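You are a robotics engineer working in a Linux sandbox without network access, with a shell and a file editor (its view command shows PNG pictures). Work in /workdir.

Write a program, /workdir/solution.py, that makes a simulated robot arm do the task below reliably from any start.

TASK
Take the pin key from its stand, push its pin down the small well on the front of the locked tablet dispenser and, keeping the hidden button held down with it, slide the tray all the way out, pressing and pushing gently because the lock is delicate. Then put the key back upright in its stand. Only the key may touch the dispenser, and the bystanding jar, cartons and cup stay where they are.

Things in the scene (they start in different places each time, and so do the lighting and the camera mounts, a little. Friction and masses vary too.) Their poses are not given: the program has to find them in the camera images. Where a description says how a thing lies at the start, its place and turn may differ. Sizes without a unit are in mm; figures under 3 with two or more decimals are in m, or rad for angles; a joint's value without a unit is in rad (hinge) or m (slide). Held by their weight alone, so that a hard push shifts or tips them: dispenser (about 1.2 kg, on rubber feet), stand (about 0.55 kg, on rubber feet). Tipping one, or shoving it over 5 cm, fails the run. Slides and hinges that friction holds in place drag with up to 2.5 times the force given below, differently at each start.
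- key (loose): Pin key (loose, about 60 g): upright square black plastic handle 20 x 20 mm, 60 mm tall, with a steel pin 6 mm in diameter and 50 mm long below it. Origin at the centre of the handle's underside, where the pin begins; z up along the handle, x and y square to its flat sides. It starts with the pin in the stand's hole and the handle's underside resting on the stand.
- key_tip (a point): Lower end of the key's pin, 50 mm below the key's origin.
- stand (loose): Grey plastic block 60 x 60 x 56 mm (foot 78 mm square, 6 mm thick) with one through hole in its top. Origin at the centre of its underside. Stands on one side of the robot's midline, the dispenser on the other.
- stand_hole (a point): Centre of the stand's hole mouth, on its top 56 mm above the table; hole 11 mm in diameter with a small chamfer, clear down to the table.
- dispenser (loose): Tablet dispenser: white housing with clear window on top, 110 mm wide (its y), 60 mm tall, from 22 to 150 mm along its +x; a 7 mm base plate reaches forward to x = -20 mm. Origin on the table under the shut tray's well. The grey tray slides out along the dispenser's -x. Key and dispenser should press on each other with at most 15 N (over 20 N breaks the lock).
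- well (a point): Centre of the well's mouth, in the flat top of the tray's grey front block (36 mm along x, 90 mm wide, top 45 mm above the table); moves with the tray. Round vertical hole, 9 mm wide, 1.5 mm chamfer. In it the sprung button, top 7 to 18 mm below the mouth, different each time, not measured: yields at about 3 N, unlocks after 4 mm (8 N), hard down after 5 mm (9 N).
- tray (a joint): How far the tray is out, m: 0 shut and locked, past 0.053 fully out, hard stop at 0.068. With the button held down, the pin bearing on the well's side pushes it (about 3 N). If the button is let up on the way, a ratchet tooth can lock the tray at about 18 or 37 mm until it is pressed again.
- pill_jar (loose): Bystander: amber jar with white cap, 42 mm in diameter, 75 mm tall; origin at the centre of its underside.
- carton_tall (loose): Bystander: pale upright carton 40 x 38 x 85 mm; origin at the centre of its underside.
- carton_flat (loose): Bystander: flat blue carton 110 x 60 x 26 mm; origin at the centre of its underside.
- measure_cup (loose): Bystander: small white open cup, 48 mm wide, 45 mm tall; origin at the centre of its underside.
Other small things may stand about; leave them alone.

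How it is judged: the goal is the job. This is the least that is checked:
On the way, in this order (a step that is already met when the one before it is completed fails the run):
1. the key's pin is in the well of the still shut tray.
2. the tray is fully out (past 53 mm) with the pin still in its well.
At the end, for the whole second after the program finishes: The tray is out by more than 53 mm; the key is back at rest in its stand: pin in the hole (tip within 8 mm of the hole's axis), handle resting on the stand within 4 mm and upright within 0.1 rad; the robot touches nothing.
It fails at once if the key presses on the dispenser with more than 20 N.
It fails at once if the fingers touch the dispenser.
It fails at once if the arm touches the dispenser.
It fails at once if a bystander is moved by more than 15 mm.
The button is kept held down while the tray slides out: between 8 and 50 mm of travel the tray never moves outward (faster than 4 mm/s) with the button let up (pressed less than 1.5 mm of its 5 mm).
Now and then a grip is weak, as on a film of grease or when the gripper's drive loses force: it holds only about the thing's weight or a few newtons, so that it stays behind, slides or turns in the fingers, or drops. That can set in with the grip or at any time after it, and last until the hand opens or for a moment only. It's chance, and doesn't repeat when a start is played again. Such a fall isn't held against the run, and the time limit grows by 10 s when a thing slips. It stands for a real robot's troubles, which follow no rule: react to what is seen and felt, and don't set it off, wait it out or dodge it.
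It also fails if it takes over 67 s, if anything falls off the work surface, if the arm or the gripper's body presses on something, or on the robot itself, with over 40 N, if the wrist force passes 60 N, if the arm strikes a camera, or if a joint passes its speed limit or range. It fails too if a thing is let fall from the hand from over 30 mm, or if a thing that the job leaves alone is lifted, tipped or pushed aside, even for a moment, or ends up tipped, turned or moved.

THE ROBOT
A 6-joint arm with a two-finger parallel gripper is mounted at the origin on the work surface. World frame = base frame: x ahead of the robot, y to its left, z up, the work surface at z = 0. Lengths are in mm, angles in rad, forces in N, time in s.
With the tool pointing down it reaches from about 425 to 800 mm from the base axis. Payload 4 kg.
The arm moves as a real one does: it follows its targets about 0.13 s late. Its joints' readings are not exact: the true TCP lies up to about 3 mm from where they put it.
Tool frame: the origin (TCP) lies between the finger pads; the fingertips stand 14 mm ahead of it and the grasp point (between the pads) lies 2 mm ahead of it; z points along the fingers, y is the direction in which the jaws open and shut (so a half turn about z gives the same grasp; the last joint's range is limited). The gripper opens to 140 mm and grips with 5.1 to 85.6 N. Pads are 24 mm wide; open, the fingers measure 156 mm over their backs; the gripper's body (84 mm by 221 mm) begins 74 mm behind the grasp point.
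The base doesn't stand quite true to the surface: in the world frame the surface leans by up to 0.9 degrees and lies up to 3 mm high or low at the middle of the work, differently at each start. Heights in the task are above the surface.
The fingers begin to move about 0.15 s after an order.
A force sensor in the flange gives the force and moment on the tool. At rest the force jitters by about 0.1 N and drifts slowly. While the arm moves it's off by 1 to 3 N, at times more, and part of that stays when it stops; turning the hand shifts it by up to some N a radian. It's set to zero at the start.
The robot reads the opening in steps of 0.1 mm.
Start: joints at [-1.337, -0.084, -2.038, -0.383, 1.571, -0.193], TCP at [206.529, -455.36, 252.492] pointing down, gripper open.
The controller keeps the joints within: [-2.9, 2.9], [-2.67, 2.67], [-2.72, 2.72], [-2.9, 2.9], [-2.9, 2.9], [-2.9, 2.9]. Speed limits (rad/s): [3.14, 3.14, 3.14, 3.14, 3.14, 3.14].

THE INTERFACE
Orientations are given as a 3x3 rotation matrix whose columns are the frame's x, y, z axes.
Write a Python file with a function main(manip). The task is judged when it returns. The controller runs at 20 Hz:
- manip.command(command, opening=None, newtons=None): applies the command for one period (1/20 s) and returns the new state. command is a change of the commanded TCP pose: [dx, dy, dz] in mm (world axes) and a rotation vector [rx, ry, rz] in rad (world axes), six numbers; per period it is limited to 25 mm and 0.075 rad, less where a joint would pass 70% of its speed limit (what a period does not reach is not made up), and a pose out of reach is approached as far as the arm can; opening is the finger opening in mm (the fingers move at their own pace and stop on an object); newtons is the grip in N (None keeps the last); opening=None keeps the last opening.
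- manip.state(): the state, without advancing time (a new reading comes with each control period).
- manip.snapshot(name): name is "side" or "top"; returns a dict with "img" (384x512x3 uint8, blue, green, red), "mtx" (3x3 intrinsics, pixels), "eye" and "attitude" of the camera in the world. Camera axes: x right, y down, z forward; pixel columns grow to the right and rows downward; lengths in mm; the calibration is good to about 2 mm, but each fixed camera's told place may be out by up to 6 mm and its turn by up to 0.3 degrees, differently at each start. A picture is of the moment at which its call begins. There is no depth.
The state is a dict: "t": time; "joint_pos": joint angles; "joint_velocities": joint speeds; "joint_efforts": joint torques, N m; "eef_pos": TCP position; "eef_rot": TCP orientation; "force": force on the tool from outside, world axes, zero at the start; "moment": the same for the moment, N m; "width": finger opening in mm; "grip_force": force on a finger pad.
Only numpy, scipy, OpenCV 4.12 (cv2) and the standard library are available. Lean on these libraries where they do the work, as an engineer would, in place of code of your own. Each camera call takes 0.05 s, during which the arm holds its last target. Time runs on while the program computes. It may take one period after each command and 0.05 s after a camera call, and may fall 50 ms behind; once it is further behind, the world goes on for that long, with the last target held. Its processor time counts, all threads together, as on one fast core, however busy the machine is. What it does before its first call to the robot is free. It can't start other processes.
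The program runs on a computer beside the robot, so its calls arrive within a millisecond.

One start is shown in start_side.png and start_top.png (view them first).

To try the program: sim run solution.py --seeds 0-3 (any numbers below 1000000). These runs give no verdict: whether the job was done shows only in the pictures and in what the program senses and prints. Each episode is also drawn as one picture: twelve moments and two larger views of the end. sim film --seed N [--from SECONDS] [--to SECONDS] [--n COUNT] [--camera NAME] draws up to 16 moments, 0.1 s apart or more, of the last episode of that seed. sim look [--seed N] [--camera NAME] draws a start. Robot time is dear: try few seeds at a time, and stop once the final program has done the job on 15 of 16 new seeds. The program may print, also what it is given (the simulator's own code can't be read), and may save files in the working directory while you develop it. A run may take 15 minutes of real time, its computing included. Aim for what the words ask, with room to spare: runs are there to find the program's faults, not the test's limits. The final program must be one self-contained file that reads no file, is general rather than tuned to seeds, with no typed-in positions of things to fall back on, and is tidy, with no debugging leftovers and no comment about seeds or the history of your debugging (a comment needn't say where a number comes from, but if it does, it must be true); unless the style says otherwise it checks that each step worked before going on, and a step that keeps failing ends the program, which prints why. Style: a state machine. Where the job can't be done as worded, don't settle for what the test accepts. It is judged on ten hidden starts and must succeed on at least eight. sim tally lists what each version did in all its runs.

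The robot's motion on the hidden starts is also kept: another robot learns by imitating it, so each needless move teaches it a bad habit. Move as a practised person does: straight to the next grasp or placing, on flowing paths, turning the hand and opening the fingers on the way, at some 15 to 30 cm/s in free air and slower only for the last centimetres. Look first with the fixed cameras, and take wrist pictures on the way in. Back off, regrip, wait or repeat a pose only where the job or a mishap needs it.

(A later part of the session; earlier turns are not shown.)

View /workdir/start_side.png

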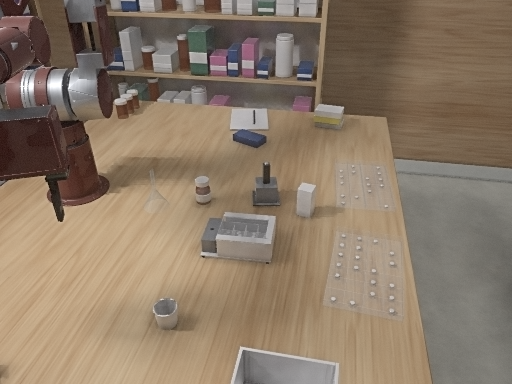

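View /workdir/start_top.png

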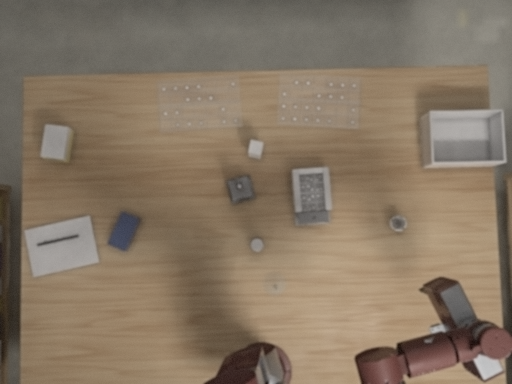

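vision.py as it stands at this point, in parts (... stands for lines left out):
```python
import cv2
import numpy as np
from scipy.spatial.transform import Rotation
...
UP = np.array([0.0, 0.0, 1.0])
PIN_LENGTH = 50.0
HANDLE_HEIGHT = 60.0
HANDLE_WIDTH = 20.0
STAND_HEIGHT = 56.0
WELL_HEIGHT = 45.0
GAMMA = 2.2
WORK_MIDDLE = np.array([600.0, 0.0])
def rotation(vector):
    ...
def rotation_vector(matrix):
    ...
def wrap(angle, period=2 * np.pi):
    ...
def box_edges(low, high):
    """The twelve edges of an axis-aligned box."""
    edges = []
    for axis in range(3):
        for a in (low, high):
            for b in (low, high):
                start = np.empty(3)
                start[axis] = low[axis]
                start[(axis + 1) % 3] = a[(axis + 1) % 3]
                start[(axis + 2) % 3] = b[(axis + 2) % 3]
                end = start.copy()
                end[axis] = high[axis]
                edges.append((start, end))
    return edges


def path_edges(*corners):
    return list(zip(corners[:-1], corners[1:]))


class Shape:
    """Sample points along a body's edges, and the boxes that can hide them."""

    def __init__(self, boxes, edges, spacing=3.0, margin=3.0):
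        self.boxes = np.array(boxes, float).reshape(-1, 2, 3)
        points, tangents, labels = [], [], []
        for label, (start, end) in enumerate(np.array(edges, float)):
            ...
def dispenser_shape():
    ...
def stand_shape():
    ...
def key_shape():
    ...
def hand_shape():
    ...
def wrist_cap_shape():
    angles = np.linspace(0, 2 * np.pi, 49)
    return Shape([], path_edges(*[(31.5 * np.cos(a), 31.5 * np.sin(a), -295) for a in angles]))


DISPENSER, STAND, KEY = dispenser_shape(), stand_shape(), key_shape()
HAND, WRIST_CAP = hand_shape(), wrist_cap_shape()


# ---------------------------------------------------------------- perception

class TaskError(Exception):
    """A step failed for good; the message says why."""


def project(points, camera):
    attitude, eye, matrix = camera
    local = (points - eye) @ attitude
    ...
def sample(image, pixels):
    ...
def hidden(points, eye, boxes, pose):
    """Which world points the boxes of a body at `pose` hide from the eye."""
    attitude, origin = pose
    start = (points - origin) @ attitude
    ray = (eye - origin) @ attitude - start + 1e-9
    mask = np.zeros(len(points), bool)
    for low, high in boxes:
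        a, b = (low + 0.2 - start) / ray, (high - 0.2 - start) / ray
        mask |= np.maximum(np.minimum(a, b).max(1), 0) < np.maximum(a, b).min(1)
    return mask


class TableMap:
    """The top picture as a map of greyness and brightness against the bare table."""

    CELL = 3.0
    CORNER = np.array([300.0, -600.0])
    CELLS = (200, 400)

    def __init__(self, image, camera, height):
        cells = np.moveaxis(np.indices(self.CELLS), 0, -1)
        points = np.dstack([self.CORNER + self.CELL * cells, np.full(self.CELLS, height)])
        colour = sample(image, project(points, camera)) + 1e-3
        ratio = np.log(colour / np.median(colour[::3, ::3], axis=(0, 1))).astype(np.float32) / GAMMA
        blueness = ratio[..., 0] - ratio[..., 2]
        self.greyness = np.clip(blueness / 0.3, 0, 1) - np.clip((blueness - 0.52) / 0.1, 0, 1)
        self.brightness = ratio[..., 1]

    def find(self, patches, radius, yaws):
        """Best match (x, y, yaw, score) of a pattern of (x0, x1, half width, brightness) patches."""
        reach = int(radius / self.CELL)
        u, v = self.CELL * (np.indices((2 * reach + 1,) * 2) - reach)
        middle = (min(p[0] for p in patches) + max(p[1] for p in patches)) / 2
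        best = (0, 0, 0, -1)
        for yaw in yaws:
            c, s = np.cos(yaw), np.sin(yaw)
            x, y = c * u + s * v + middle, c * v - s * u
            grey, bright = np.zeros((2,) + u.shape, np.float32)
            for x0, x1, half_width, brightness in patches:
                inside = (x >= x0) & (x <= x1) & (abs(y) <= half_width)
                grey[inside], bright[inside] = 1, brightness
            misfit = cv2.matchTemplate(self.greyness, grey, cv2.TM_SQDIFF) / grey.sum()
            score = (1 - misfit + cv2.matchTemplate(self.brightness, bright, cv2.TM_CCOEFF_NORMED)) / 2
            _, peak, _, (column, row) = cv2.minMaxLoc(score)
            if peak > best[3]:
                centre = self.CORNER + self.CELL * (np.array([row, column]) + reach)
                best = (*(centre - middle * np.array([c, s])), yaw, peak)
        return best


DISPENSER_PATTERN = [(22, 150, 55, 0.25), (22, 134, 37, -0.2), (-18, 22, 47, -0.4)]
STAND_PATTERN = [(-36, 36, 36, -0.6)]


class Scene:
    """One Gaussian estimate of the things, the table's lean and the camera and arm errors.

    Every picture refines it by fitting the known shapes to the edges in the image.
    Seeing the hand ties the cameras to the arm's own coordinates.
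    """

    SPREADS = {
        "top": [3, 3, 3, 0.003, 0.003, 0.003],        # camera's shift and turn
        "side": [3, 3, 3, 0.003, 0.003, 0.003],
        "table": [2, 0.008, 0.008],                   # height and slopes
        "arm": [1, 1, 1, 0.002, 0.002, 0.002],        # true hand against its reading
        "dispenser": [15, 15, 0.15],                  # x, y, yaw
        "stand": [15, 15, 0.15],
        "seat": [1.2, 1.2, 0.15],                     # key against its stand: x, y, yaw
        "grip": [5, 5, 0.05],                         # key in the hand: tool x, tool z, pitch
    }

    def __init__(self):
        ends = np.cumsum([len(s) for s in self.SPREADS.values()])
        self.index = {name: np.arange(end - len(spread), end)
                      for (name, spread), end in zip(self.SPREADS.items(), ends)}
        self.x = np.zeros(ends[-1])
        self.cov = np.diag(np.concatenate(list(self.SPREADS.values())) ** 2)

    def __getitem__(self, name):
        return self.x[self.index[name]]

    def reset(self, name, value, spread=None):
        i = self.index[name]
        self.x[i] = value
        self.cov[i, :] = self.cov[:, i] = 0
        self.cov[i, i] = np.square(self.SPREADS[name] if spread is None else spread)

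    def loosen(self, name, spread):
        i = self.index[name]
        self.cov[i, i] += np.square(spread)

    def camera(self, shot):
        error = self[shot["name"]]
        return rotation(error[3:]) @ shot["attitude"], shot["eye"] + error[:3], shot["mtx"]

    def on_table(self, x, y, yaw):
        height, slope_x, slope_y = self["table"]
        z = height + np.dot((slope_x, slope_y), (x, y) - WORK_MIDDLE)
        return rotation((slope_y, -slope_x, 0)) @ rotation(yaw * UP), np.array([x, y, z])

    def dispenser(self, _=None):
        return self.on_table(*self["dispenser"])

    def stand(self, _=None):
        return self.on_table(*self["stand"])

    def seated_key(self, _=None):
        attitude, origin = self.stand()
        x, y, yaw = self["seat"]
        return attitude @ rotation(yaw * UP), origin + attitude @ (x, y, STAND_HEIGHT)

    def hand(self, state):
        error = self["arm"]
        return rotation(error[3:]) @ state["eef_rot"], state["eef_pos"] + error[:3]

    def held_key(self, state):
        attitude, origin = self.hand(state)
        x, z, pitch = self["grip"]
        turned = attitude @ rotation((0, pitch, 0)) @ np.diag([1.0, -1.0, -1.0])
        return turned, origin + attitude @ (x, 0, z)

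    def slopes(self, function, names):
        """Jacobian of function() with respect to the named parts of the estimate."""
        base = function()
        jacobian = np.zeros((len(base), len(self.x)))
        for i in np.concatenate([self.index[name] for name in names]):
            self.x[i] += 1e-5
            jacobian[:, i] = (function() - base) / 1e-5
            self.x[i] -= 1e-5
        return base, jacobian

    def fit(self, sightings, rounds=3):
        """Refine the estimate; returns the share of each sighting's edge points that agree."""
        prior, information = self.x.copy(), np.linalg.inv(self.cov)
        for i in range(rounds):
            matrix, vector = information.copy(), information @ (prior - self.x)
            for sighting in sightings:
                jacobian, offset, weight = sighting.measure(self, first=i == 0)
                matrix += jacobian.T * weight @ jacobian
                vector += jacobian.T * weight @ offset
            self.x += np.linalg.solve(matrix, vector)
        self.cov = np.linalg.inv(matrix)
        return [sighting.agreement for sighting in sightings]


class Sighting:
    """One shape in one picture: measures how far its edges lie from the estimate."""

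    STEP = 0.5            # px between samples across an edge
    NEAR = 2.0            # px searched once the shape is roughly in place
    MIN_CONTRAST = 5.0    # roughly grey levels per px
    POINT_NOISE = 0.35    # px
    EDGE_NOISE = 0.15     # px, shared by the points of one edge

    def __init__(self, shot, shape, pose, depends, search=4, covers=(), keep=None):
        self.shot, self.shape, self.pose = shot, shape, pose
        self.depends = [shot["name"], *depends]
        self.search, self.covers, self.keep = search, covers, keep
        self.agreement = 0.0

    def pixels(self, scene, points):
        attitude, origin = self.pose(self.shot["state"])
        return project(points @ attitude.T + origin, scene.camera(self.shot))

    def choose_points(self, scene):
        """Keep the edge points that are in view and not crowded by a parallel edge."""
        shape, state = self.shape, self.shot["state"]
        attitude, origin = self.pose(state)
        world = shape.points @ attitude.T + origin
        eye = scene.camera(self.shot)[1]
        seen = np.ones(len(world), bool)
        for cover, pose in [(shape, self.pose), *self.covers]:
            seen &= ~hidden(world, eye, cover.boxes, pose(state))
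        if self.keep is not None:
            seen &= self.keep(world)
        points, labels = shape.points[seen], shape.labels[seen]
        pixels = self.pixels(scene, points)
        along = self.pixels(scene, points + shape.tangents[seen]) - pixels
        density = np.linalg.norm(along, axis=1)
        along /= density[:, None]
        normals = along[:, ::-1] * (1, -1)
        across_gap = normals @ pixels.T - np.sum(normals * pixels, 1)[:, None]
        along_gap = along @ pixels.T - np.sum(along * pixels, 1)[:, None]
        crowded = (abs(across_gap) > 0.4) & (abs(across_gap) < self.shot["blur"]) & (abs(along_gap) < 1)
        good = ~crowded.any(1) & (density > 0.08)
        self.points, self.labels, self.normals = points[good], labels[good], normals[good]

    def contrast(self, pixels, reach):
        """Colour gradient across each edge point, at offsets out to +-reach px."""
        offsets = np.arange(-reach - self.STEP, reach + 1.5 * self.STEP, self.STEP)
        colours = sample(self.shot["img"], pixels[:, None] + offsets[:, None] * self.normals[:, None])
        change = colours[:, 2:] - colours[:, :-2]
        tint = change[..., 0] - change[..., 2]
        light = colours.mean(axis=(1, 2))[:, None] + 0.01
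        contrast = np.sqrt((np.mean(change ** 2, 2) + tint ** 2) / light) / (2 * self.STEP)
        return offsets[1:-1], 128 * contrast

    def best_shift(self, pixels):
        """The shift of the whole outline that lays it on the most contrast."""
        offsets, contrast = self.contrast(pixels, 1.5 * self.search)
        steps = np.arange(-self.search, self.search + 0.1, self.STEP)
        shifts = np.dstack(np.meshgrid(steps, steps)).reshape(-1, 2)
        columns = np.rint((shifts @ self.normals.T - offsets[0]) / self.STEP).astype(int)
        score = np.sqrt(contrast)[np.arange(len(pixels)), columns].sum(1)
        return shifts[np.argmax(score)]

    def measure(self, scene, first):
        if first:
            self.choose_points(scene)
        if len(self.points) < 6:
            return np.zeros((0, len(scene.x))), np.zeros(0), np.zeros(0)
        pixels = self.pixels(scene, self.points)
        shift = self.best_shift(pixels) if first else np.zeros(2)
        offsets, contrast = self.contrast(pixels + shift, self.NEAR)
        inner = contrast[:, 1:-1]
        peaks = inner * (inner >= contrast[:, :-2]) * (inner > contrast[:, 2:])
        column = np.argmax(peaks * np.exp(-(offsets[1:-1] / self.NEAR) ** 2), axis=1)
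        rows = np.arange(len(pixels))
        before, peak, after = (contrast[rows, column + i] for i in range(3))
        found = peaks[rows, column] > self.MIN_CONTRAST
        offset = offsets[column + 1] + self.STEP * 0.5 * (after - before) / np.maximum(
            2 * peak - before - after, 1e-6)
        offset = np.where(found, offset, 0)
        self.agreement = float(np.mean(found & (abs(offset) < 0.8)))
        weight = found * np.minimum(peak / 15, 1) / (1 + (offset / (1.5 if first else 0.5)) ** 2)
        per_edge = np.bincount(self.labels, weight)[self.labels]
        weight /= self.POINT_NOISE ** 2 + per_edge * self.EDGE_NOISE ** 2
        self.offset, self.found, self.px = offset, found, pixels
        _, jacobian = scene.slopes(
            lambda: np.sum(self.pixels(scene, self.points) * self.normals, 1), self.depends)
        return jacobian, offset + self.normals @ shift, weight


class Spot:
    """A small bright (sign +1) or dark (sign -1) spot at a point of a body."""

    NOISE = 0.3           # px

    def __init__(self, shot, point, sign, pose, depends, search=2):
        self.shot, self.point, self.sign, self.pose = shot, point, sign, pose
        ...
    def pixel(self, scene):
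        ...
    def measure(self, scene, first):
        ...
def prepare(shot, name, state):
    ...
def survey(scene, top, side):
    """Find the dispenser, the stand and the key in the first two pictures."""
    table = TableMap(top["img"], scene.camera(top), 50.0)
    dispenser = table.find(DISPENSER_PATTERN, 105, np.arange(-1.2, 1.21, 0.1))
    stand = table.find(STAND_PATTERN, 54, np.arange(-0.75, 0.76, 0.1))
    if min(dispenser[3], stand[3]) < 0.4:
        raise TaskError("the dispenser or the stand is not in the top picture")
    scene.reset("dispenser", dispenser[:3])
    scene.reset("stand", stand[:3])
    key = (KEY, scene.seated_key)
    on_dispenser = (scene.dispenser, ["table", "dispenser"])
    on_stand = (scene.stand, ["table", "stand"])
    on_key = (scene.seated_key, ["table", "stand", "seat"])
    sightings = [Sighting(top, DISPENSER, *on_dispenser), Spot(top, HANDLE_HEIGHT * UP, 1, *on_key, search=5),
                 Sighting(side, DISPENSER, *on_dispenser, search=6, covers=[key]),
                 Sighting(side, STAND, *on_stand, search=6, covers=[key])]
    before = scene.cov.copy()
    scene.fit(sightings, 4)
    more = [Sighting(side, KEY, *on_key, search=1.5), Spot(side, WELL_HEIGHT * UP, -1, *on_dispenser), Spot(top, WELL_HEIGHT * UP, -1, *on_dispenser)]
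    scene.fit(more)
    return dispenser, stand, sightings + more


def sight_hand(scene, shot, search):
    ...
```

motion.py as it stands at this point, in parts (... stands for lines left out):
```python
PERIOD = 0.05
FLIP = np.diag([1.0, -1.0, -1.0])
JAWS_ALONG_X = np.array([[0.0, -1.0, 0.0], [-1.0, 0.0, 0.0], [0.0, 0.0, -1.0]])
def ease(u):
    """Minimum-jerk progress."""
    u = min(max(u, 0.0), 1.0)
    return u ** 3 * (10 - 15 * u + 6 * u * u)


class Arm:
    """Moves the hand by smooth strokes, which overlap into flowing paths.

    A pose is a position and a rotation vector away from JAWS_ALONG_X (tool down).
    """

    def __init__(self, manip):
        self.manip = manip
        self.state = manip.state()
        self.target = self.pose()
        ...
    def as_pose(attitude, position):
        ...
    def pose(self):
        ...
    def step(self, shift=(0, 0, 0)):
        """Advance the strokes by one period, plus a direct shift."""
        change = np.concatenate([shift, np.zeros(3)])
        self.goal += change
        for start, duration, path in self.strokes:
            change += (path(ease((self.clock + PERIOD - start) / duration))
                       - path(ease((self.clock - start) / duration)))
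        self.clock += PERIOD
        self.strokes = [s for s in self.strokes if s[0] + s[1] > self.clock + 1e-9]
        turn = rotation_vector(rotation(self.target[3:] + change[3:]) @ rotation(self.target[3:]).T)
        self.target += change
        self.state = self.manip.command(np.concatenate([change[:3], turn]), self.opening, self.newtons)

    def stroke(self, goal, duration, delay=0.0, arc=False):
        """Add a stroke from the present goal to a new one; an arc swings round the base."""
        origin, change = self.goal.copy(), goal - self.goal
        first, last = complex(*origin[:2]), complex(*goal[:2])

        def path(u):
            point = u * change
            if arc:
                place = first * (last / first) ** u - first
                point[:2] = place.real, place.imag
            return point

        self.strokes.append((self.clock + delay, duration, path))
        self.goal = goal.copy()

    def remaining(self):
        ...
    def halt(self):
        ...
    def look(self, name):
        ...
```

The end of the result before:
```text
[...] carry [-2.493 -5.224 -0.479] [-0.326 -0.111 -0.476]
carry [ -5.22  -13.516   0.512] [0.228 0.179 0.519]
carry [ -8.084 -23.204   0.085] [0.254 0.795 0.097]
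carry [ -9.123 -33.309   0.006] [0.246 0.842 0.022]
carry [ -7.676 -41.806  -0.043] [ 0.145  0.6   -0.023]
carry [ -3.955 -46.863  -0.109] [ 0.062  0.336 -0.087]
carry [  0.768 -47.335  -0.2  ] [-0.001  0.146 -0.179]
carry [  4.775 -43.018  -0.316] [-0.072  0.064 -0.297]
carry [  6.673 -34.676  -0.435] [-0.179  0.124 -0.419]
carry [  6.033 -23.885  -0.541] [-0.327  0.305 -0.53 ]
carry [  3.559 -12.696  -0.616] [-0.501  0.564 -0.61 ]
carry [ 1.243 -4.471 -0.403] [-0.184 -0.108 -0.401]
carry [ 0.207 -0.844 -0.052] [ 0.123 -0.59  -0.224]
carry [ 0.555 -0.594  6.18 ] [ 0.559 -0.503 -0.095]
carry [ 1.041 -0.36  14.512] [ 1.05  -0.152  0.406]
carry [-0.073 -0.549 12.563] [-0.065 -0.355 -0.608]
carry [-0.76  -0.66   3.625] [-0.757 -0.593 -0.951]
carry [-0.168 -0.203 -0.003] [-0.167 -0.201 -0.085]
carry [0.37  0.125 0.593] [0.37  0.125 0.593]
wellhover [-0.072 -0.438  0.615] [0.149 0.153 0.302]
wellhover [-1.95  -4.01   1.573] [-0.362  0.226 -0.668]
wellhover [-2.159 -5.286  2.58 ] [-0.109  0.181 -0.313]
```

```bash
cd /workdir; cat > solution.py <<'E'
"""Unlock the tablet dispenser with the pin key, slide its tray out and put the key back.

Perception keeps one estimate of the whole scene, fitted to the edges in the two fixed
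cameras. Free moves are overlapping smooth strokes; moves in contact are led by force.
The job itself is the state machine `Job`. Units: mm, rad, N, s.
"""
from collections import Counter, deque

import cv2
import numpy as np
from scipy.spatial.transform import Rotation

cv2.setNumThreads(1)


class TaskError(Exception):
    """A step failed for good; the message says why."""


# ---------------------------------------------------------------- geometry

UP = np.array([0.0, 0.0, 1.0])
FLIP = np.diag([1.0, -1.0, -1.0])
JAWS_ALONG_X = np.array([[0.0, -1.0, 0.0], [-1.0, 0.0, 0.0], [0.0, 0.0, -1.0]])

PIN_LENGTH = 50.0
HANDLE_HEIGHT = 60.0
HANDLE_WIDTH = 20.0
STAND_HEIGHT = 56.0
WELL_HEIGHT = 45.0
FINGERTIP = 14.0          # ahead of the TCP
FLANGE = 200.0            # behind the TCP


def rotation(vector):
    return cv2.Rodrigues(np.asarray(vector, float))[0]


def rotation_vector(matrix):
    return Rotation.from_matrix(matrix).as_rotvec()


def place(pose, points):
    """World coordinates of points given in the frame of an (attitude, origin) pose."""
    return np.asarray(points, float) @ pose[0].T + pose[1]


def local(pose, points):
    """The inverse of place()."""
    return (points - pose[1]) @ pose[0]


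def box_edges(low, high):
    """The twelve edges of an axis-aligned box."""
    edges = []
    for axis in range(3):
        for a in (low, high):
            for b in (low, high):
                start = np.array(low, float)
                start[(axis + 1) % 3] = a[(axis + 1) % 3]
                start[(axis + 2) % 3] = b[(axis + 2) % 3]
                end = start.copy()
                end[axis] = high[axis]
                edges.append((start, end))
    return edges


def path_edges(*corners):
    return list(zip(corners[:-1], corners[1:]))


class Shape:
    """Sample points along a body's edges, and the boxes that can hide them."""

    def __init__(self, boxes, edges, spacing=3.0, margin=3.0):
        self.boxes = np.array(boxes, float).reshape(-1, 2, 3)
        points, tangents, labels = [], [], []
        for label, (start, end) in enumerate(np.array(edges, float)):
            length = np.linalg.norm(end - start)
            if length < 2 * margin + spacing:
                steps = [length / 2]
            else:
                steps = np.linspace(margin, length - margin, int(length / spacing))
            for step in steps:
                tangents.append((end - start) / length)
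                points.append(start + step * tangents[-1])
                labels.append(label)
        self.points, self.tangents, self.labels = map(np.array, (points, tangents, labels))

    def hides(self, pose, points, eye):
        """Which world points this body, at `pose`, hides from the eye."""
        start = local(pose, points)
        ray = local(pose, eye) - start + 1e-9
        hidden = np.zeros(len(points), bool)
        for low, high in self.boxes:
            a, b = (low + 0.2 - start) / ray, (high - 0.2 - start) / ray
            hidden |= np.maximum(np.minimum(a, b).max(1), 0) < np.maximum(a, b).min(1)
        return hidden


def housing_shape():
    rim = path_edges((22, 55, 60), (150, 55, 60), (150, -55, 60), (22, -55, 60))
    window = path_edges((26, -37, 60), (134, -37, 60), (134, 37, 60), (26, 37, 60))
    corners = [((x, y, 9), (x, y, 60)) for x in (22, 150) for y in (-55, 55)]
    return Shape([((22, -55, 2), (150, 55, 60))], rim + window + corners)


def tray_shape():
    top = path_edges((18, 45, 45), (-18, 45, 45), (-18, -45, 45), (18, -45, 45))
    corners = [((-18, y, 9), (-18, y, 45)) for y in (-45, 45)]
    return Shape([((-18, -45, 9), (18, 45, 45))], top + corners)


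def stand_shape():
    block = ((-30, -30, 6), (30, 30, STAND_HEIGHT))
    foot = ((-39, -39, 0), (39, 39, 6))
    return Shape([block, foot], [e for e in box_edges(*block) if e[1][2] > 6] + box_edges(*foot))


def handle_shape():
    handle = ((-10, -10, 0), (10, 10, HANDLE_HEIGHT))
    return Shape([handle], [e for e in box_edges(*handle) if e[0][2] == 0], spacing=2.0, margin=2.0)


def hand_shape():
    body = ((-26, -110.5, -188), (26, 110.5, -88))
    wrist = ((-33, -33, -294), (33, 33, -188))
    return Shape([body, wrist], box_edges(*body), spacing=4.0, margin=6.0)


def wrist_cap_shape():
    angles = np.linspace(0, 2 * np.pi, 49)
    return Shape([], path_edges(*[(31.5 * np.cos(a), 31.5 * np.sin(a), -295) for a in angles]))


HOUSING, TRAY, STAND = housing_shape(), tray_shape(), stand_shape()
HANDLE, PIN = handle_shape(), Shape([], [((0, 0, -PIN_LENGTH), (0, 0, -8))], spacing=2.0)
HAND, WRIST_CAP = hand_shape(), wrist_cap_shape()
SHUT_FINGERS = Shape([((-14, -20, -88), (14, 20, FINGERTIP + 3))], [])


# ---------------------------------------------------------------- perception

GAMMA = 2.2


def prepare(shot, name, state):
    """A snapshot in linear light, with its camera's name and the robot's state at that moment."""
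    light = cv2.LUT(shot["img"], (np.arange(256, dtype=np.float32) / 255) ** GAMMA)
    return dict(shot, img=cv2.GaussianBlur(light, (0, 0), 0.6), name=name, state=state)


def sample(image, pixels):
    pixels = pixels.astype(np.float32)
    return cv2.remap(image, pixels[..., 0], pixels[..., 1], cv2.INTER_LINEAR,
                     borderMode=cv2.BORDER_REPLICATE)


class Scene:
    """One Gaussian estimate of the things, the table's lean and the camera and arm errors.

    Every picture refines it. Seeing the hand ties the cameras to the arm's own coordinates.
    """

    WORK_MIDDLE = np.array([600.0, 0.0])
    SPREADS = {
        "top": [3, 3, 3, 0.003, 0.003, 0.003],        # camera's shift and turn
        "side": [3, 3, 3, 0.003, 0.003, 0.003],
        "table": [2, 0.007, 0.007],                   # height and slopes
        "arm": [1, 1, 1, 0.002, 0.002, 0.002],        # true hand against its reading
        "dispenser": [15, 15, 0.15],                  # x, y, yaw
        "travel": [0.1],                              # how far the tray is out
        "stand": [15, 15, 0.15],
        "seat": [1.2, 1.2, 0.08],                     # key against its stand: x, y, yaw
        "grip": [2, 3, 0.1],                          # key in the hand: across, along, pitch
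    }

    def __init__(self):
        ends = np.cumsum([len(s) for s in self.SPREADS.values()])
        self.index = {name: np.arange(end - len(spread), end)
                      for (name, spread), end in zip(self.SPREADS.items(), ends)}
        self.x = np.zeros(ends[-1])
        self.cov = np.diag(np.concatenate(list(self.SPREADS.values())) ** 2)

    def __getitem__(self, name):
        return self.x[self.index[name]]

    # Poses, each an (attitude, origin) pair. Those of the hand need the robot's state.

    def on_table(self, x, y, yaw):
        height, slope_x, slope_y = self["table"]
        z = height + np.dot((slope_x, slope_y), (x, y) - self.WORK_MIDDLE)
        return rotation((slope_y, -slope_x, 0)) @ rotation(yaw * UP), np.array([x, y, z])

    def dispenser(self, _=None):
        return self.on_table(*self["dispenser"])

    def tray(self, _=None):
        pose = self.dispenser()
        return pose[0], place(pose, (-self["travel"][0], 0, 0))

    def well(self, _=None):
        pose = self.tray()
        return pose[0], place(pose, WELL_HEIGHT * UP)

    def stand(self, _=None):
        return self.on_table(*self["stand"])

    def stand_hole(self, _=None):
        pose = self.stand()
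        return pose[0], place(pose, STAND_HEIGHT * UP)

    def seated_key(self, _=None):
        pose = self.stand_hole()
        x, y, yaw = self["seat"]
        return pose[0] @ rotation(yaw * UP), place(pose, (x, y, 0))

    def hand(self, state):
        error = self["arm"]
        return rotation(error[3:]) @ state["eef_rot"], state["eef_pos"] + error[:3]

    def held_key(self, state):
        attitude, origin = self.hand(state)
        across, along, pitch = self["grip"]
        turned = attitude @ rotation((0, pitch, 0))
        return turned @ FLIP, origin + turned @ (across, 0, along)

    def tip(self, state):
        return place(self.held_key(state), -PIN_LENGTH * UP)

    def eye(self, shot):
        return shot["eye"] + self[shot["name"]][:3]

    def project(self, shot, points):
        attitude = rotation(self[shot["name"]][3:]) @ shot["attitude"]
        rays = (points - self.eye(shot)) @ attitude
        return rays[..., :2] / rays[..., 2:] * np.diag(shot["mtx"])[:2] + shot["mtx"][:2, 2]

    # Changes to the estimate.

    def reset(self, name, value, spread=None):
        i = self.index[name]
        self.x[i] = value
        self.cov[i, :] = self.cov[:, i] = 0
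        self.cov[i, i] = np.square(self.SPREADS[name] if spread is None else spread)

    def loosen(self, name, spread):
        i = self.index[name]
        self.cov[i, i] += np.square(spread)

    def linearise(self, function):
        """The value of function() and its Jacobian with respect to the estimate."""
        value = function()
        jacobian = np.zeros((len(value), len(self.x)))
        for i in range(len(self.x)):
            self.x[i] += 1e-5
            jacobian[:, i] = (function() - value) / 1e-5
            self.x[i] -= 1e-5
        return value, jacobian

    def derive(self, name, function, spread):
        """Make one part of the estimate a function of the others."""
        change = np.eye(len(self.x))
        self.x[self.index[name]], change[self.index[name]] = self.linearise(function)
        self.cov = change @ self.cov @ change.T
        self.loosen(name, spread)

    def constrain(self, function, spread):
        """Take in the knowledge that function() is zero, give or take `spread`."""
        value, jacobian = self.linearise(function)
        gain = self.cov @ jacobian.T @ np.linalg.inv(
            jacobian @ self.cov @ jacobian.T + spread ** 2 * np.eye(len(value)))
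        self.x -= gain @ value
        self.cov -= gain @ jacobian @ self.cov

    def fit(self, features, rounds=3):
        """Refine the estimate; returns for each feature how well the picture agrees (0 to 1)."""
        prior, information = self.x.copy(), np.linalg.inv(self.cov)
        for i in range(rounds):
            matrix, vector = information.copy(), information @ (prior - self.x)
            for feature in features:
                jacobian, offset, weight = feature.measure(self, first=i == 0)
                matrix += jacobian.T * weight @ jacobian
                vector += jacobian.T * weight @ offset
            self.x += np.linalg.solve(matrix, vector)
        self.cov = np.linalg.inv(matrix)
        return [feature.agreement for feature in features]


class Outline:
    """One shape in one picture: measures how far its edges lie from the estimate."""

    STEP = 0.5            # px between samples across an edge
    NEAR = 2.0            # px searched once the shape is roughly in place
    MIN_CONTRAST = 5.0    # roughly grey levels per px
    POINT_NOISE = 0.35    # px
    EDGE_NOISE = 0.15     # px, shared by the points of one edge
    RESOLVED = {"top": 3.0, "side": 2.2}    # px that two edges must lie apart

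    def __init__(self, shot, shape, pose, search=4.0, covers=(), keep=None):
        self.shot, self.shape, self.pose = shot, shape, pose
        self.search, self.covers, self.keep = search, covers, keep
        self.agreement = 0.0

    def pixels(self, scene, points):
        return scene.project(self.shot, place(self.pose(self.shot["state"]), points))

    def choose_points(self, scene):
        """Keep the edge points that are in view and not crowded by a parallel edge."""
        shape, state = self.shape, self.shot["state"]
        world = place(self.pose(state), shape.points)
        seen = np.ones(len(world), bool) if self.keep is None else self.keep(world)
        for cover, pose in [(shape, self.pose), *self.covers]:
            seen &= ~cover.hides(pose(state), world, scene.eye(self.shot))
        points, labels = shape.points[seen], shape.labels[seen]
        pixels = self.pixels(scene, points)
        along = self.pixels(scene, points + shape.tangents[seen]) - pixels
        scale = np.linalg.norm(along, axis=1)
        along /= scale[:, None]
        normals = along[:, ::-1] * (1, -1)
        gap = abs(normals @ pixels.T - np.sum(normals * pixels, 1)[:, None])
        abreast = abs(along @ pixels.T - np.sum(along * pixels, 1)[:, None]) < 1
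        crowded = abreast & (gap > 0.4) & (gap < self.RESOLVED[self.shot["name"]])
        good = ~crowded.any(1) & (scale > 0.08)
        self.points, self.labels, self.normals = points[good], labels[good], normals[good]

    def response(self, colours):
        """Colour gradient along profiles that have four spare samples at each end."""
        return (colours[:, 5:-3] - colours[:, 3:-5]) / (2 * self.STEP)

    def contrast(self, pixels, reach):
        """Strength of the response across each point, at offsets out to +-reach px."""
        count = int(np.ceil(reach / self.STEP)) + 4
        offsets = self.STEP * np.arange(-count, count + 1)
        colours = sample(self.shot["img"], pixels[:, None] + offsets[:, None] * self.normals[:, None])
        change = self.response(colours)
        tint = change[..., 0] - change[..., 2]
        light = colours.mean(axis=(1, 2))[:, None] + 0.01
        return offsets[4:-4], 128 * np.sqrt((np.mean(change ** 2, 2) + tint ** 2) / light)

    def best_shift(self, pixels):
        """The shift of the whole outline that lays it on the most contrast."""
        offsets, contrast = self.contrast(pixels, 1.5 * self.search)
        steps = np.arange(-self.search, self.search + 0.1, self.STEP)
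        shifts = np.dstack(np.meshgrid(steps, steps)).reshape(-1, 2)
        columns = np.rint((shifts @ self.normals.T - offsets[0]) / self.STEP).astype(int)
        score = np.sqrt(contrast)[np.arange(len(pixels)), columns].sum(1)
        return shifts[np.argmax(score)]

    def measure(self, scene, first):
        """Jacobian, offset (px) and weight of every edge point."""
        if first:
            self.choose_points(scene)
        if len(self.points) < 6:
            return np.zeros((0, len(scene.x))), np.zeros(0), np.zeros(0)
        if first:
            _, self.jacobian = scene.linearise(
                lambda: np.sum(self.pixels(scene, self.points) * self.normals, 1))
        pixels = self.pixels(scene, self.points)
        shift = self.best_shift(pixels) if first else np.zeros(2)
        offsets, contrast = self.contrast(pixels + shift, self.NEAR)
        inner = contrast[:, 1:-1]
        peaks = inner * (inner >= contrast[:, :-2]) * (inner > contrast[:, 2:])
        column = np.argmax(peaks * np.exp(-(offsets[1:-1] / self.NEAR) ** 2), axis=1)
        rows = np.arange(len(pixels))
        before, peak, after = (contrast[rows, column + i] for i in range(3))
        found = peaks[rows, column] > self.MIN_CONTRAST
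        fraction = 0.5 * (after - before) / np.maximum(2 * peak - before - after, 1e-6)
        offset = np.where(found, offsets[column + 1] + self.STEP * fraction, 0)
        self.agreement = float(np.mean(found & (abs(offset) < 0.8)))
        weight = found * np.minimum(peak / 15, 1) / (1 + (offset / (1.5 if first else 0.5)) ** 2)
        per_edge = np.bincount(self.labels, weight)[self.labels]
        weight /= self.POINT_NOISE ** 2 + per_edge * self.EDGE_NOISE ** 2
        return self.jacobian, offset + self.normals @ shift, weight


class Line(Outline):
    """A thin rod, found as a ridge rather than as two edges."""

    EDGE_NOISE = 0.3

    def response(self, colours):
        left, right = colours[:, 4:-4] - colours[:, :-8], colours[:, 4:-4] - colours[:, 8:]
        return np.where(left * right > 0, np.minimum(abs(left), abs(right)), 0) / 2


class Spot:
    """A small bright (sign +1) or dark (sign -1) spot at a point of a body."""

    NOISE = 0.3           # px
    ZOOM = 8
    BORDER = 5            # px

    def __init__(self, shot, pose, point, sign, search=2):
        self.shot, self.pose, self.point, self.sign, self.search = shot, pose, point, sign, search
        self.agreement = 0.0

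    def pixel(self, scene):
        return scene.project(self.shot, place(self.pose(self.shot["state"]), self.point))

    def measure(self, scene, first):
        if first:
            pixel, self.jacobian = scene.linearise(lambda: self.pixel(scene))
            count, border = (self.search + self.BORDER) * self.ZOOM, self.BORDER * self.ZOOM
            steps = np.arange(-count, count + 1) / self.ZOOM
            patch = sample(self.shot["img"], pixel + np.dstack(np.meshgrid(steps, steps))).mean(2)
            centre, surround = (cv2.GaussianBlur(patch, (0, 0), self.ZOOM * s) for s in (0.8, 1.3))
            response = self.sign * (centre - surround) / surround.mean()
            _, strength, _, peak = cv2.minMaxLoc(response[border:-border, border:-border])
            offset = np.array(peak) / self.ZOOM - self.search
            self.seen = pixel + offset
            self.agreement = float(strength > 0.05 and abs(offset).max() < self.search)
        offset = self.seen - self.pixel(scene)
        weight = self.agreement / self.NOISE ** 2 / (1 + offset @ offset / (4 if first else 0.5))
        return self.jacobian, offset, np.full(2, weight)


class TableMap:
    """The top picture as a map of greyness and brightness against the bare table."""

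    CELL = 3.0
    CORNER = np.array([300.0, -600.0])
    CELLS = (200, 400)

    def __init__(self, scene, shot, height):
        cells = np.moveaxis(np.indices(self.CELLS), 0, -1)
        points = np.dstack([self.CORNER + self.CELL * cells, np.full(self.CELLS, height)])
        colour = sample(shot["img"], scene.project(shot, points)) + 1e-3
        ratio = np.log(colour / np.median(colour[::3, ::3], axis=(0, 1))).astype(np.float32) / GAMMA
        blueness = ratio[..., 0] - ratio[..., 2]
        self.greyness = np.clip(blueness / 0.3, 0, 1) - np.clip((blueness - 0.52) / 0.1, 0, 1)
        self.brightness = ratio[..., 1]

    def find(self, name, patches, radius, yaws):
        """Best (x, y, yaw) for a pattern of (x0, x1, half width, brightness) patches."""
        reach = int(radius / self.CELL)
        u, v = self.CELL * (np.indices((2 * reach + 1,) * 2) - reach)
        middle = (min(p[0] for p in patches) + max(p[1] for p in patches)) / 2
        best, best_score = None, 0.45
        for yaw in yaws:
            c, s = np.cos(yaw), np.sin(yaw)
            x, y = c * u + s * v + middle, c * v - s * u
            grey, bright = np.zeros((2,) + u.shape, np.float32)
            for x0, x1, half_width, brightness in patches:
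                inside = (x >= x0) & (x <= x1) & (abs(y) <= half_width)
                grey[inside], bright[inside] = 1, brightness
            misfit = cv2.matchTemplate(self.greyness, grey, cv2.TM_SQDIFF) / grey.sum()
            likeness = cv2.matchTemplate(self.brightness, bright, cv2.TM_CCOEFF_NORMED)
            _, score, _, (column, row) = cv2.minMaxLoc((1 - misfit + likeness) / 2)
            if score > best_score:
                centre = self.CORNER + self.CELL * (np.array([row, column]) + reach)
                best, best_score = (*(centre - middle * np.array([c, s])), yaw), score
        if best is None:
            raise TaskError(f"the {name} is not in the top picture")
        return best


def find_things(scene, top, side):
    """Find the dispenser, the stand and the key in the first two pictures."""
    table = TableMap(scene, top, 50.0)
    pattern = [(22, 150, 55, 0.25), (22, 134, 37, -0.2), (-18, 22, 47, -0.4)]
    scene.reset("dispenser", table.find("dispenser", pattern, 105, np.arange(-1.5, 1.51, 0.1)))
    scene.reset("stand", table.find("stand", [(-36, 36, 36, -0.6)], 54, np.arange(-0.75, 0.76, 0.1)))
    covers = [(HOUSING, scene.dispenser), (TRAY, scene.tray), (HANDLE, scene.seated_key)]
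    agreement = scene.fit([Outline(top, HOUSING, scene.dispenser),
                           Outline(side, HOUSING, scene.dispenser, 6, covers),
                           Outline(side, STAND, scene.stand, 6, covers),
                           Spot(top, scene.seated_key, HANDLE_HEIGHT * UP, 1, 5)], rounds=4)
    if min(agreement[:3]) < 0.4:
        raise TaskError("the cameras disagree about the dispenser or the stand")
    scene.fit([Outline(side, HANDLE, scene.seated_key, 1.5), Outline(side, TRAY, scene.tray, 1, covers),
               Spot(side, scene.well, np.zeros(3), -1), Spot(top, scene.well, np.zeros(3), -1)])


def register_hand(scene, shot):
    """Fit the hand's body (side camera) or the far rim of the wrist's cap (top camera)."""
    if shot["name"] == "side":
        outline = Outline(shot, HAND, scene.hand, 5)
    else:
        wrist = shot["state"]["eef_pos"][:2]
        outward = wrist / np.linalg.norm(wrist)
        outline = Outline(shot, WRIST_CAP, scene.hand, 5, keep=lambda p: (p[:, :2] - wrist) @ outward > -12)
    before = scene.x.copy(), scene.cov.copy()
    if scene.fit([outline])[0] < 0.45:
        scene.x, scene.cov = before
        return False
    return True


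class KeyEvidence:
    """Scores guesses at the key's pose by what has changed since an earlier picture."""

    HANDLE_POINTS = np.array([(x, y, z) for z in np.arange(1.0, HANDLE_HEIGHT, 2.0)
                              for x, y in ((-6, -6), (-6, 6), (6, -6), (6, 6))])
    PIN_POINTS = np.array([(0, 0, -z) for z in np.arange(7.0, PIN_LENGTH, 2.0)])

    def __init__(self, scene, shot, earlier):
        self.scene, self.shot = scene, shot
        change = abs(np.log((shot["img"] + 0.004) / (earlier["img"] + 0.004))).mean(2)
        thin = change - cv2.morphologyEx(change, cv2.MORPH_OPEN, np.ones((5, 5)))
        self.handle = np.clip((change - 1.0) / 0.4, -1, 1)
        self.pin = np.clip((thin - 0.15) / 0.15, -1, 2)

    def score(self, attitudes, origins, counts=lambda points: 1):
        """One score for each pose; `counts` tells which world points can be seen."""
        total = 0
        for image, points, weight in ((self.handle, self.HANDLE_POINTS, 0.5), (self.pin, self.PIN_POINTS, 0.7)):
            world = points @ attitudes.transpose(0, 2, 1) + origins[:, None]
            total += weight * np.sum(sample(image, self.scene.project(self.shot, world)) * counts(world), 1)
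        return total


def locate_held_key(scene, shot, earlier):
    """Update where the key sits in the fingers; False if it is not seen there."""
    hand = scene.hand(shot["state"])
    across, along, pitch = scene["grip"]
    slides, turns = (g.ravel() for g in np.meshgrid(np.arange(14.0, 73.0, 2.0) - along, np.arange(-12, 13) * 0.05))
    slides, turns = np.append(slides, 0), np.append(turns, 0)
    turned = hand[0] @ Rotation.from_rotvec(np.outer(pitch + turns, (0, 1, 0))).as_matrix()
    origins = hand[1] + across * turned[:, :, 0] + (along + slides)[:, None] * turned[:, :, 2]
    scores = KeyEvidence(scene, shot, earlier).score(
        turned @ FLIP, origins, lambda points: local(hand, points)[..., 2] > FINGERTIP + 2)
    best = np.argmax(scores - 8 * (abs(slides) > 0) - 30 * abs(turns))
    if scores[best] < 0:
        return False
    if best == len(scores) - 1:
        scene.loosen("grip", [0.1, 1.0, 0.003])
    else:
        scene.reset("grip", (across, along + slides[best], pitch + turns[best]), [1.5, 3, 0.03])
    covers = [(SHUT_FINGERS, scene.hand)]
    scene.fit([Outline(shot, HANDLE, scene.held_key, 1, covers), Line(shot, PIN, scene.held_key, 1, covers)])
    return True


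# ---------------------------------------------------------------- motion

PERIOD = 0.05
CRUISE = 290.0            # mm/s in free air
RAMP = 0.5                # s to reach that speed


def progress(time, duration):
    """Share of a stroke done: the speed rises and falls smoothly, and is level in between."""
    ramp = min(RAMP, duration / 2)

    def run_up(t):
        rising = np.clip(t, 0, ramp)
        return rising / 2 - ramp / (2 * np.pi) * np.sin(np.pi * rising / ramp) + max(t - ramp, 0)

    return (run_up(time) - run_up(time - duration + ramp)) / (duration - ramp)


class Arm:
    """Moves the hand by smooth strokes, which overlap into flowing paths.

    A pose here is six numbers: the TCP's position and a rotation vector from JAWS_ALONG_X.
    """

    def __init__(self, manip):
        self.manip = manip
        self.state = manip.state()
        self.target = self.pose()
        self.goal = self.target.copy()
        self.recent = deque([self.target.copy()] * 4, maxlen=4)
        self.loads = deque([self.raw_load()], maxlen=4)
        self.zero = self.raw_load()
        self.strokes = []
        self.clock = 0.0
        self.opening = self.newtons = None

    @staticmethod
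    def as_pose(attitude, position):
        return np.concatenate([position, rotation_vector(attitude @ JAWS_ALONG_X.T)])

    def pose(self):
        return self.as_pose(self.state["eef_rot"], self.state["eef_pos"])

    def raw_load(self):
        return np.concatenate([self.state["force"], 1000 * self.state["moment"]])

    def tare(self):
        self.zero = np.mean(self.loads, axis=0)

    def force(self, lever):
        """Force on a point `lever` below the flange. Its level part is read from the moment,
        which is the steadier signal."""
        load = self.raw_load() - self.zero
        return np.array([-load[4] / lever, load[3] / lever, load[2]])

    def step(self, shift=(0, 0, 0)):
        """Advance the strokes by one period, plus a direct shift."""
        change = np.concatenate([shift, np.zeros(3)])
        self.goal += change
        for start, duration, path in self.strokes:
            change += (path(progress(self.clock + PERIOD - start, duration))
                       - path(progress(self.clock - start, duration)))
        self.clock += PERIOD
        self.strokes = [s for s in self.strokes if s[0] + s[1] > self.clock + 1e-9]
        turn = rotation_vector(rotation(self.target[3:] + change[3:]) @ rotation(self.target[3:]).T)
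        self.target += change
        self.state = self.manip.command(np.concatenate([change[:3], turn]), self.opening, self.newtons)
        self.recent.append(self.target.copy())
        self.loads.append(self.raw_load())

    def look(self, name):
        shot = prepare(self.manip.snapshot(name), name, self.state)
        self.state = self.manip.state()
        self.recent.append(self.target.copy())
        return shot

    def stroke(self, goal, duration=None, delay=0.0, arc=False):
        """Add a stroke from the present goal to a new one; an arc swings round the base.
        Returns the time from now at which it ends."""
        change = goal - self.goal
        first, last = complex(*self.goal[:2]), complex(*goal[:2])

        def path(u):
            point = u * change
            if arc:
                swung = first * (last / first) ** u - first
                point[:2] = swung.real, swung.imag
            return point

        if duration is None:
            length = np.linalg.norm(np.diff([path(u)[:3] for u in np.linspace(0, 1, 9)], axis=0), axis=1).sum()
            duration = RAMP + max(length / CRUISE, np.linalg.norm(change[3:]) / 0.9)
        self.strokes.append((self.clock + delay, duration, path))
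        self.goal = goal.copy()
        return delay + duration

    def remaining(self):
        return max([start + duration - self.clock for start, duration, _ in self.strokes], default=0.0)

    def halt(self):
        self.strokes = []
        self.goal = self.target.copy()

    def trim(self):
        """Align the book-kept target with the arm's reading, allowing for its lag. Free air only."""
        error = self.pose() - (0.7 * self.recent[-3] + 0.3 * self.recent[-4])
        for pose in (self.target, self.goal, *self.recent):
            pose += error


# ---------------------------------------------------------------- the job

GRASP_HEIGHT = 38.0       # TCP above the handle's underside
OPEN = 52.0
GRIP = 40.0               # N
CARRY_HEIGHT = 115.0      # of the pin's tip, clear of everything on the table
HOVER = 22.0              # tip above a hole while the pictures are taken
PRESS = 8.7               # N that holds the button down
MAX_PUSH = 10.0           # N along the tray
TRAY_GOAL = 62.0
TRAY_OUT = 56.0
SLACK = 2.5               # the pin's play in the well, and its flex under load
MAX_TRIES = 4


class KeyLost(Exception):
    """The key is no longer in the fingers."""


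def raised(pose, height):
    return pose + np.concatenate([height * UP, np.zeros(3)])


class Job:
    """The state machine: each state is a method that returns the next one."""

    def __init__(self, manip):
        self.arm = Arm(manip)
        self.scene = Scene()
        self.failures = Counter()
        self.first_side = None
        self.tray_out = False

    def run(self):
        state = self.survey
        while state is not None:
            print(f"{self.arm.state['t']:5.1f} s  {state.__name__}")
            try:
                state = state()
            except KeyLost:
                state = self.retry("the key left the fingers", self.find_key)

    def retry(self, reason, state, limit=MAX_TRIES):
        """Count a failure and go on to `state`, unless it keeps happening."""
        self.failures[reason] += 1
        if self.failures[reason] >= limit:
            raise TaskError(f"{reason} ({limit} times)")
        print(f"         {reason}")
        return state

    # Helpers.

    def reading_for(self, attitude, origin):
        """The arm's pose that puts the true hand at the given one."""
        error = self.scene["arm"]
        return Arm.as_pose(rotation(-error[3:]) @ attitude, origin - error[:3])

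    def over_key(self, height):
        key = self.scene.seated_key()
        return self.reading_for(key[0] @ JAWS_ALONG_X, place(key, height * UP))

    def over_hole(self, hole, height):
        """The arm's pose that holds the key upright with its tip `height` above a hole's mouth."""
        across, along, pitch = self.scene["grip"]
        upright = hole[0] @ JAWS_ALONG_X
        origin = place(hole, (height + PIN_LENGTH) * UP) - upright @ (across, 0, along)
        return self.reading_for(upright @ rotation((0, -pitch, 0)), origin)

    def depth(self, hole):
        return -local(hole, self.scene.tip(self.arm.state))[2]

    def tip_force(self):
        return self.arm.force(FLANGE + self.scene["grip"][1] + PIN_LENGTH)

    def give(self):
        """A level step that yields to the force on the pin."""
        force = self.tip_force() * (1, 1, 0)
        size = np.linalg.norm(force) + 1e-9
        return force / size * np.clip(0.1 * (size - 0.5), 0, 0.5)

    def carry_step(self, shift=(0, 0, 0)):
        self.arm.step(shift)
        if self.arm.state["width"] < HANDLE_WIDTH - 6:
            raise KeyLost

    def follow(self, until=0.0, step=None):
        """Run the strokes until `until` seconds of them remain."""
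        while self.arm.remaining() > until + 1e-6:
            (step or self.arm.step)()

    def relax(self):
        """Take the sideways load off the pin."""
        for _ in range(15):
            if np.linalg.norm(self.tip_force()[:2]) < 1.5:
                break
            self.carry_step(1.5 * self.give())

    def check_key(self):
        """A side picture of the hand and of the key in it."""
        shot = self.arm.look("side")
        register_hand(self.scene, shot)
        self.carry_step()
        return locate_held_key(self.scene, shot, self.first_side)

    def destination(self):
        return self.scene.stand_hole() if self.tray_out else self.scene.well()

    # States.

    def survey(self):
        top, self.first_side = self.arm.look("top"), self.arm.look("side")
        find_things(self.scene, top, self.first_side)
        return self.reach

    def reach(self):
        """Swing over the key, and tie both cameras to the hand while it slows down."""
        arm = self.arm
        arm.opening, arm.newtons = OPEN, GRIP
        arrival = arm.stroke(self.over_key(HANDLE_HEIGHT + 70), arc=True)
        arm.stroke(self.over_key(HANDLE_HEIGHT + 28), 0.8, delay=max(arrival - 0.65, 0))
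        self.follow(until=0.3)
        return self.descend

    def descend(self):
        """Lower the open fingers round the handle."""
        arm = self.arm
        seen = register_hand(self.scene, arm.look("top"))
        arm.step()
        arm.trim()
        seen &= register_hand(self.scene, arm.look("side"))
        if not seen:
            self.follow()
            return self.retry("the hand is not seen where it should be", self.descend)
        arm.tare()
        arm.stroke(self.over_key(GRASP_HEIGHT), 0.75)
        while arm.remaining() > 0:
            arm.step()
            if arm.force(FLANGE)[2] > 7:
                arm.halt()
                arm.stroke(raised(arm.goal, 30), 0.5)
                self.follow()
                return self.retry("the fingers met something above the key", self.descend)
        return self.grasp

    def grasp(self):
        arm, scene = self.arm, self.scene
        arm.opening = 0.0
        arm.step()
        arm.trim()
        arm.stroke(self.over_key(GRASP_HEIGHT), 0.15)
        self.shut_fingers()
        if abs(arm.state["width"] - HANDLE_WIDTH) > 3:
            return self.retry("the fingers did not close on the handle", self.find_key)
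        register_hand(scene, arm.look("side"))

        def grip():
            hand, key = scene.hand(arm.state), scene.seated_key()
            axis = -key[0][:, 2] @ hand[0]
            pitch = np.arctan2(axis[0], axis[2])
            across, _, along = local(hand, key[1]) @ rotation((0, pitch, 0))
            return np.array([across, along, pitch])

        scene.derive("grip", grip, [0.3, 0.2, 0.003])
        return self.carry

    def shut_fingers(self):
        arm = self.arm
        arm.opening = 0.0
        for tick in range(20):
            before = arm.state["width"]
            arm.step()
            if tick > 3 and before < HANDLE_WIDTH + 9 and abs(arm.state["width"] - before) < 0.3:
                break

    def carry(self):
        """Draw the pin straight up and swing it over the next hole, in one flowing move."""
        arm, scene = self.arm, self.scene
        hole = self.destination()
        rise = max(CARRY_HEIGHT - scene.tip(arm.state)[2], 0)
        normal = hole[0][:, 2]
        lifted = arm.stroke(arm.goal + np.concatenate([rise * normal, np.zeros(3)]), 0.55 + rise / CRUISE)
        above = self.over_hole(hole, CARRY_HEIGHT - hole[1][2])
        arrival = arm.stroke(above, delay=0.6 * lifted, arc=True)
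        arm.stroke(self.over_hole(hole, HOVER), 0.7, delay=arrival - 0.45)
        self.follow(until=0.3, step=self.carry_step)
        scene.loosen("arm", [0.7, 0.7, 0.7, 0.001, 0.001, 0.001])
        register_hand(scene, arm.look("top"))
        self.carry_step()
        return self.aim

    def aim(self):
        """Look at the key over the hole, and bring its tip down to the mouth."""
        arm = self.arm
        if not self.check_key():
            self.follow(step=self.carry_step)
            return self.retry("the key is not seen in the fingers", self.aim)
        arm.trim()
        arm.stroke(self.over_hole(self.destination(), 3.0), 0.5)
        self.follow(until=0.1, step=self.carry_step)
        return self.enter

    def enter(self):
        """Feel the pin through the hole's mouth."""
        arm, hole = self.arm, self.destination()
        normal = hole[0][:, 2]
        arm.tare()
        blocked = 0
        while self.depth(hole) < 3.5:
            support = self.tip_force()[2]
            blocked += support > 2.0
            if blocked > 10:
                raise TaskError("missed")
            speed = (12.0 if self.tray_out else 8.0) * np.clip(1 - (support - 1) / 2, -0.5, 1)
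            self.carry_step(self.give() - normal * speed * PERIOD)
        return self.seat if self.tray_out else self.press

    def press(self):
        """Push the pin on down until the button is hard down."""
        arm, well = self.arm, self.scene.well()
        normal = well[0][:, 2]
        while (support := self.tip_force()[2]) < PRESS:
            if self.depth(well) > 27:
                raise TaskError("slid")
            speed = np.interp(support, [1.5, 3.5, 6.0, 7.5], [15.0, 8.0, 5.0, 2.5])
            self.carry_step(self.give() - normal * speed * PERIOD)
        return self.slide

    def slide(self):
        """Draw the tray out, keeping the button down."""
        arm, scene = self.arm, self.scene
        dispenser = scene.dispenser()
        outward, sideways, normal = -dispenser[0][:, 0], dispenser[0][:, 1], dispenser[0][:, 2]
        speed = 0.0
        while (left := TRAY_GOAL + SLACK + local(dispenser, scene.tip(arm.state))[0]) > 0.5:
            force = self.tip_force()
            drag, support = -force @ outward, force[2]
            if support < 4.5:
                raise TaskError("slid in slide")
            if drag > MAX_PUSH:
                raise TaskError("jam")
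            allowed = min(25.0, 4 * left + 2, 8 * (MAX_PUSH + 0.5 - drag), 12 * (support - 4.5))
            speed = min(speed + 2.0, allowed)
            sink = np.clip(0.03 * (PRESS - 0.3 - support), -0.1, 0.1)
            self.carry_step(outward * speed * PERIOD + sideways * (self.give() @ sideways) - normal * sink)
        return self.check_tray

    def check_tray(self):
        """Ease off, and see that the tray is out."""
        arm, scene = self.arm, self.scene
        scene.reset("travel", -local(scene.dispenser(), scene.tip(arm.state))[0] - SLACK, [4])
        self.relax()
        shot = arm.look("side")
        covers = [(HANDLE, scene.held_key), (SHUT_FINGERS, scene.hand)]
        scene.loosen("dispenser", [0.5, 0.5, 0.005])
        agreement = scene.fit([Outline(shot, HOUSING, scene.dispenser, 3, covers),
                               Outline(shot, TRAY, scene.tray, 5, covers)])
        print(f"         tray out by {scene['travel'][0]:.0f} mm", agreement)
        if scene["travel"][0] < TRAY_OUT:
            return self.retry("the tray is not fully out", self.press)
        self.tray_out = True
        return self.carry

    def seat(self):
        """Lower the key until its handle rests on the stand."""
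        arm, hole = self.arm, self.scene.stand_hole()
        normal = hole[0][:, 2]
        speed = 12.0
        while (support := self.tip_force()[2]) < 2.5:
            left = PIN_LENGTH - self.depth(hole)
            if left < -4:
                break
            speed = min(speed + 15, np.clip(4 * (left - 2), 8, 80))
            self.carry_step(self.give() - normal * speed * PERIOD)
        if self.depth(hole) < PIN_LENGTH - 4:
            raise TaskError("stuck")
        return self.release

    def release(self):
        arm, scene = self.arm, self.scene
        arm.opening = OPEN
        for _ in range(20):
            arm.step()
            if arm.state["width"] > HANDLE_WIDTH + 6:
                break
        arm.stroke(raised(arm.goal, 75), 0.75)
        self.follow()
        scene.reset("seat", 0, [1.5, 1.5, 0.1])
        agreement, = scene.fit([Outline(arm.look("side"), HANDLE, scene.seated_key, 1.5)])
        print("         seated", agreement, scene["seat"])
        return None

    def find_key(self):
        raise TaskError("lost")


def main(manip):
    try:
        Job(manip).run()
        print("done: the tray is out and the key is back in its stand")
    except TaskError as error:
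        print(f"stopped: {error}")
E
cat > devtail.py <<'E'

import pickle as _pk, time as _tm, traceback as _tb
def main(m):
    np.set_printoptions(precision=2,suppress=True,linewidth=170)
    log=[];shots=[];tag=['']
    class M:
        def state(s): return m.state()
        def command(s,c,o=None,n=None):
            c,o,n=inject(job,tag[0],c,o,n)
            st=m.command(c,o,n); log.append((tag[0],job.arm.target.copy(),st,job.tip_force(),job.scene.x.copy())); return st
        def snapshot(s,n):
            st=m.state(); r=m.snapshot(n); shots.append((tag[0],n,st,r,job.scene.x.copy(),job.scene.cov.copy())); return r
    job=Job(M()); out=[]
    import builtins
    def pr(*a):
        t=' '.join(str(x) for x in a)
        if ' s  ' in t:
            tag[0]=t.split()[-1]; t='%s@%s'%(tag[0],t.split()[0])
            if tag[0] in('enter',): t+=str(job.scene['grip']*[1,1,100])
            if tag[0] in('slide','release'): t+=' d=%.1f'%job.depth(job.destination())
        else: t='\n  >>'+t.strip()+'\n'
        out.append(t)
    globals()['print']=pr
    try: job.run(); out.append('DONE')
    except TaskError as e: out.append('STOPPED '+str(e))
    except Exception: out.append(_tb.format_exc())
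    for tg in ('enter','press','slide','seat'):
        F=np.array([l[3] for l in log if l[0]==tg]).reshape(-1,3)
        if len(F): out.append('%s:lat%.1f,z%.1f..%.1f'%(tg,np.linalg.norm(F[:,:2],axis=1).max(),F[:,2].min(),F[:,2].max()))
    i=int(shots[0][3]['eye'][2]*1000)
    builtins.print(i,' '.join(out))
    _pk.dump((log,shots),open('d/r_%d.pkl'%i,'wb'))
def inject(job,tag,c,o,n): return c,o,n
E
cat solution.py devtail.py > dev.py; sim run dev.py --seeds 0-3
```

```text
seed 0: ran (20.65 s, 0.15 s of it while the program computed)
  peaks (forces smoothed over 0.04 s; joint_speed as a share of its limit): {'wrist_N': 11.07, 'joint_speed': 0.44}
  printed:
    1439660 survey@0.0 reach@0.1 descend@2.6 grasp@3.5 carry@4.0 aim@6.0 enter@6.5[ 0.45 36.25  0.15] press@7.2 slide@9.1 d=18.0 check_tray@12.8 
      >>tray out by 63 mm [0.9397590361445783, 0.847457627118644]
     carry@13.4 aim@15.5 enter@16.0[ -0.79  67.8  -57.94] seat@16.8 release@18.4 d=54.2 
      >>seated 0.4351851851851852 [-2.98  2.91  0.02]
     DONE enter:lat1.8,z-3.5..0.3 press:lat1.1,z-0.7..8.6 slide:lat8.0,z5.1..11.0 seat:lat1.6,z-3.3..-0.2
seed 1: ran (10.04 s, 0.14 s of it while the program computed)
  peaks (forces smoothed over 0.04 s; joint_speed as a share of its limit): {'wrist_N': 6.53, 'joint_speed': 0.22}
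  printed:
    1459397 survey@0.0 reach@0.1 descend@3.3 grasp@4.2 carry@4.7 aim@7.3 enter@7.8[ 1.39 39.86  0.21] STOPPED missed enter:lat1.4,z-1.6..6.5
seed 2: ran (20.54 s, 0.14 s of it while the program computed)
  peaks (forces smoothed over 0.04 s; joint_speed as a share of its limit): {'wrist_N': 12.34, 'joint_speed': 0.33}
  printed:
    1462675 survey@0.0 reach@0.1 descend@2.2 grasp@3.1 carry@3.5 aim@6.1 enter@6.6[ 0.49 35.65  0.32] press@7.6 slide@9.4 d=11.7 check_tray@12.6 
      >>tray out by 65 mm [0.9958847736625515, 0.9166666666666666]
     carry@13.4 aim@16.0 enter@16.5[ 0.76 36.58  0.48] seat@17.3 release@18.2 d=49.0 
      >>seated 0.8061224489795918 [ 1.   -0.45  0.07]
     DONE enter:lat1.3,z-1.7..3.3 press:lat2.4,z-0.2..8.6 slide:lat6.4,z6.0..11.5 seat:lat2.1,z-0.7..1.9
seed 3: ran (18.41 s, 0.14 s of it while the program computed)
  peaks (forces smoothed over 0.04 s; joint_speed as a share of its limit): {'wrist_N': 60.53, 'joint_speed': 0.26}
  printed:
    1460391 survey@0.0 reach@0.1 descend@3.1 grasp@4.0 carry@4.4 aim@6.9 enter@7.4[ 2.39 36.61 -0.07] press@8.4 slide@10.5 d=19.7 check_tray@13.7 
      >>tray out by 64 mm [1.0, 0.9019607843137255]
     carry@14.1 aim@16.6 enter@17.1[ 1.39 14.   -0.57] seat@17.8 STOPPED stuck enter:lat0.9,z-3.6..2.0 press:lat2.4,z-0.4..8.6 slide:lat4.4,z6.6..10.2 seat:lat0.2,z-1.5..-0.4
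seed 0 drawn, picture: /workdir/pics/film_22_0.png
seed 1 drawn, picture: /workdir/pics/film_22_1.png
seed 2 drawn, picture: /workdir/pics/film_22_2.png
seed 3 drawn, picture: /workdir/pics/film_22_3.png
4 run
```

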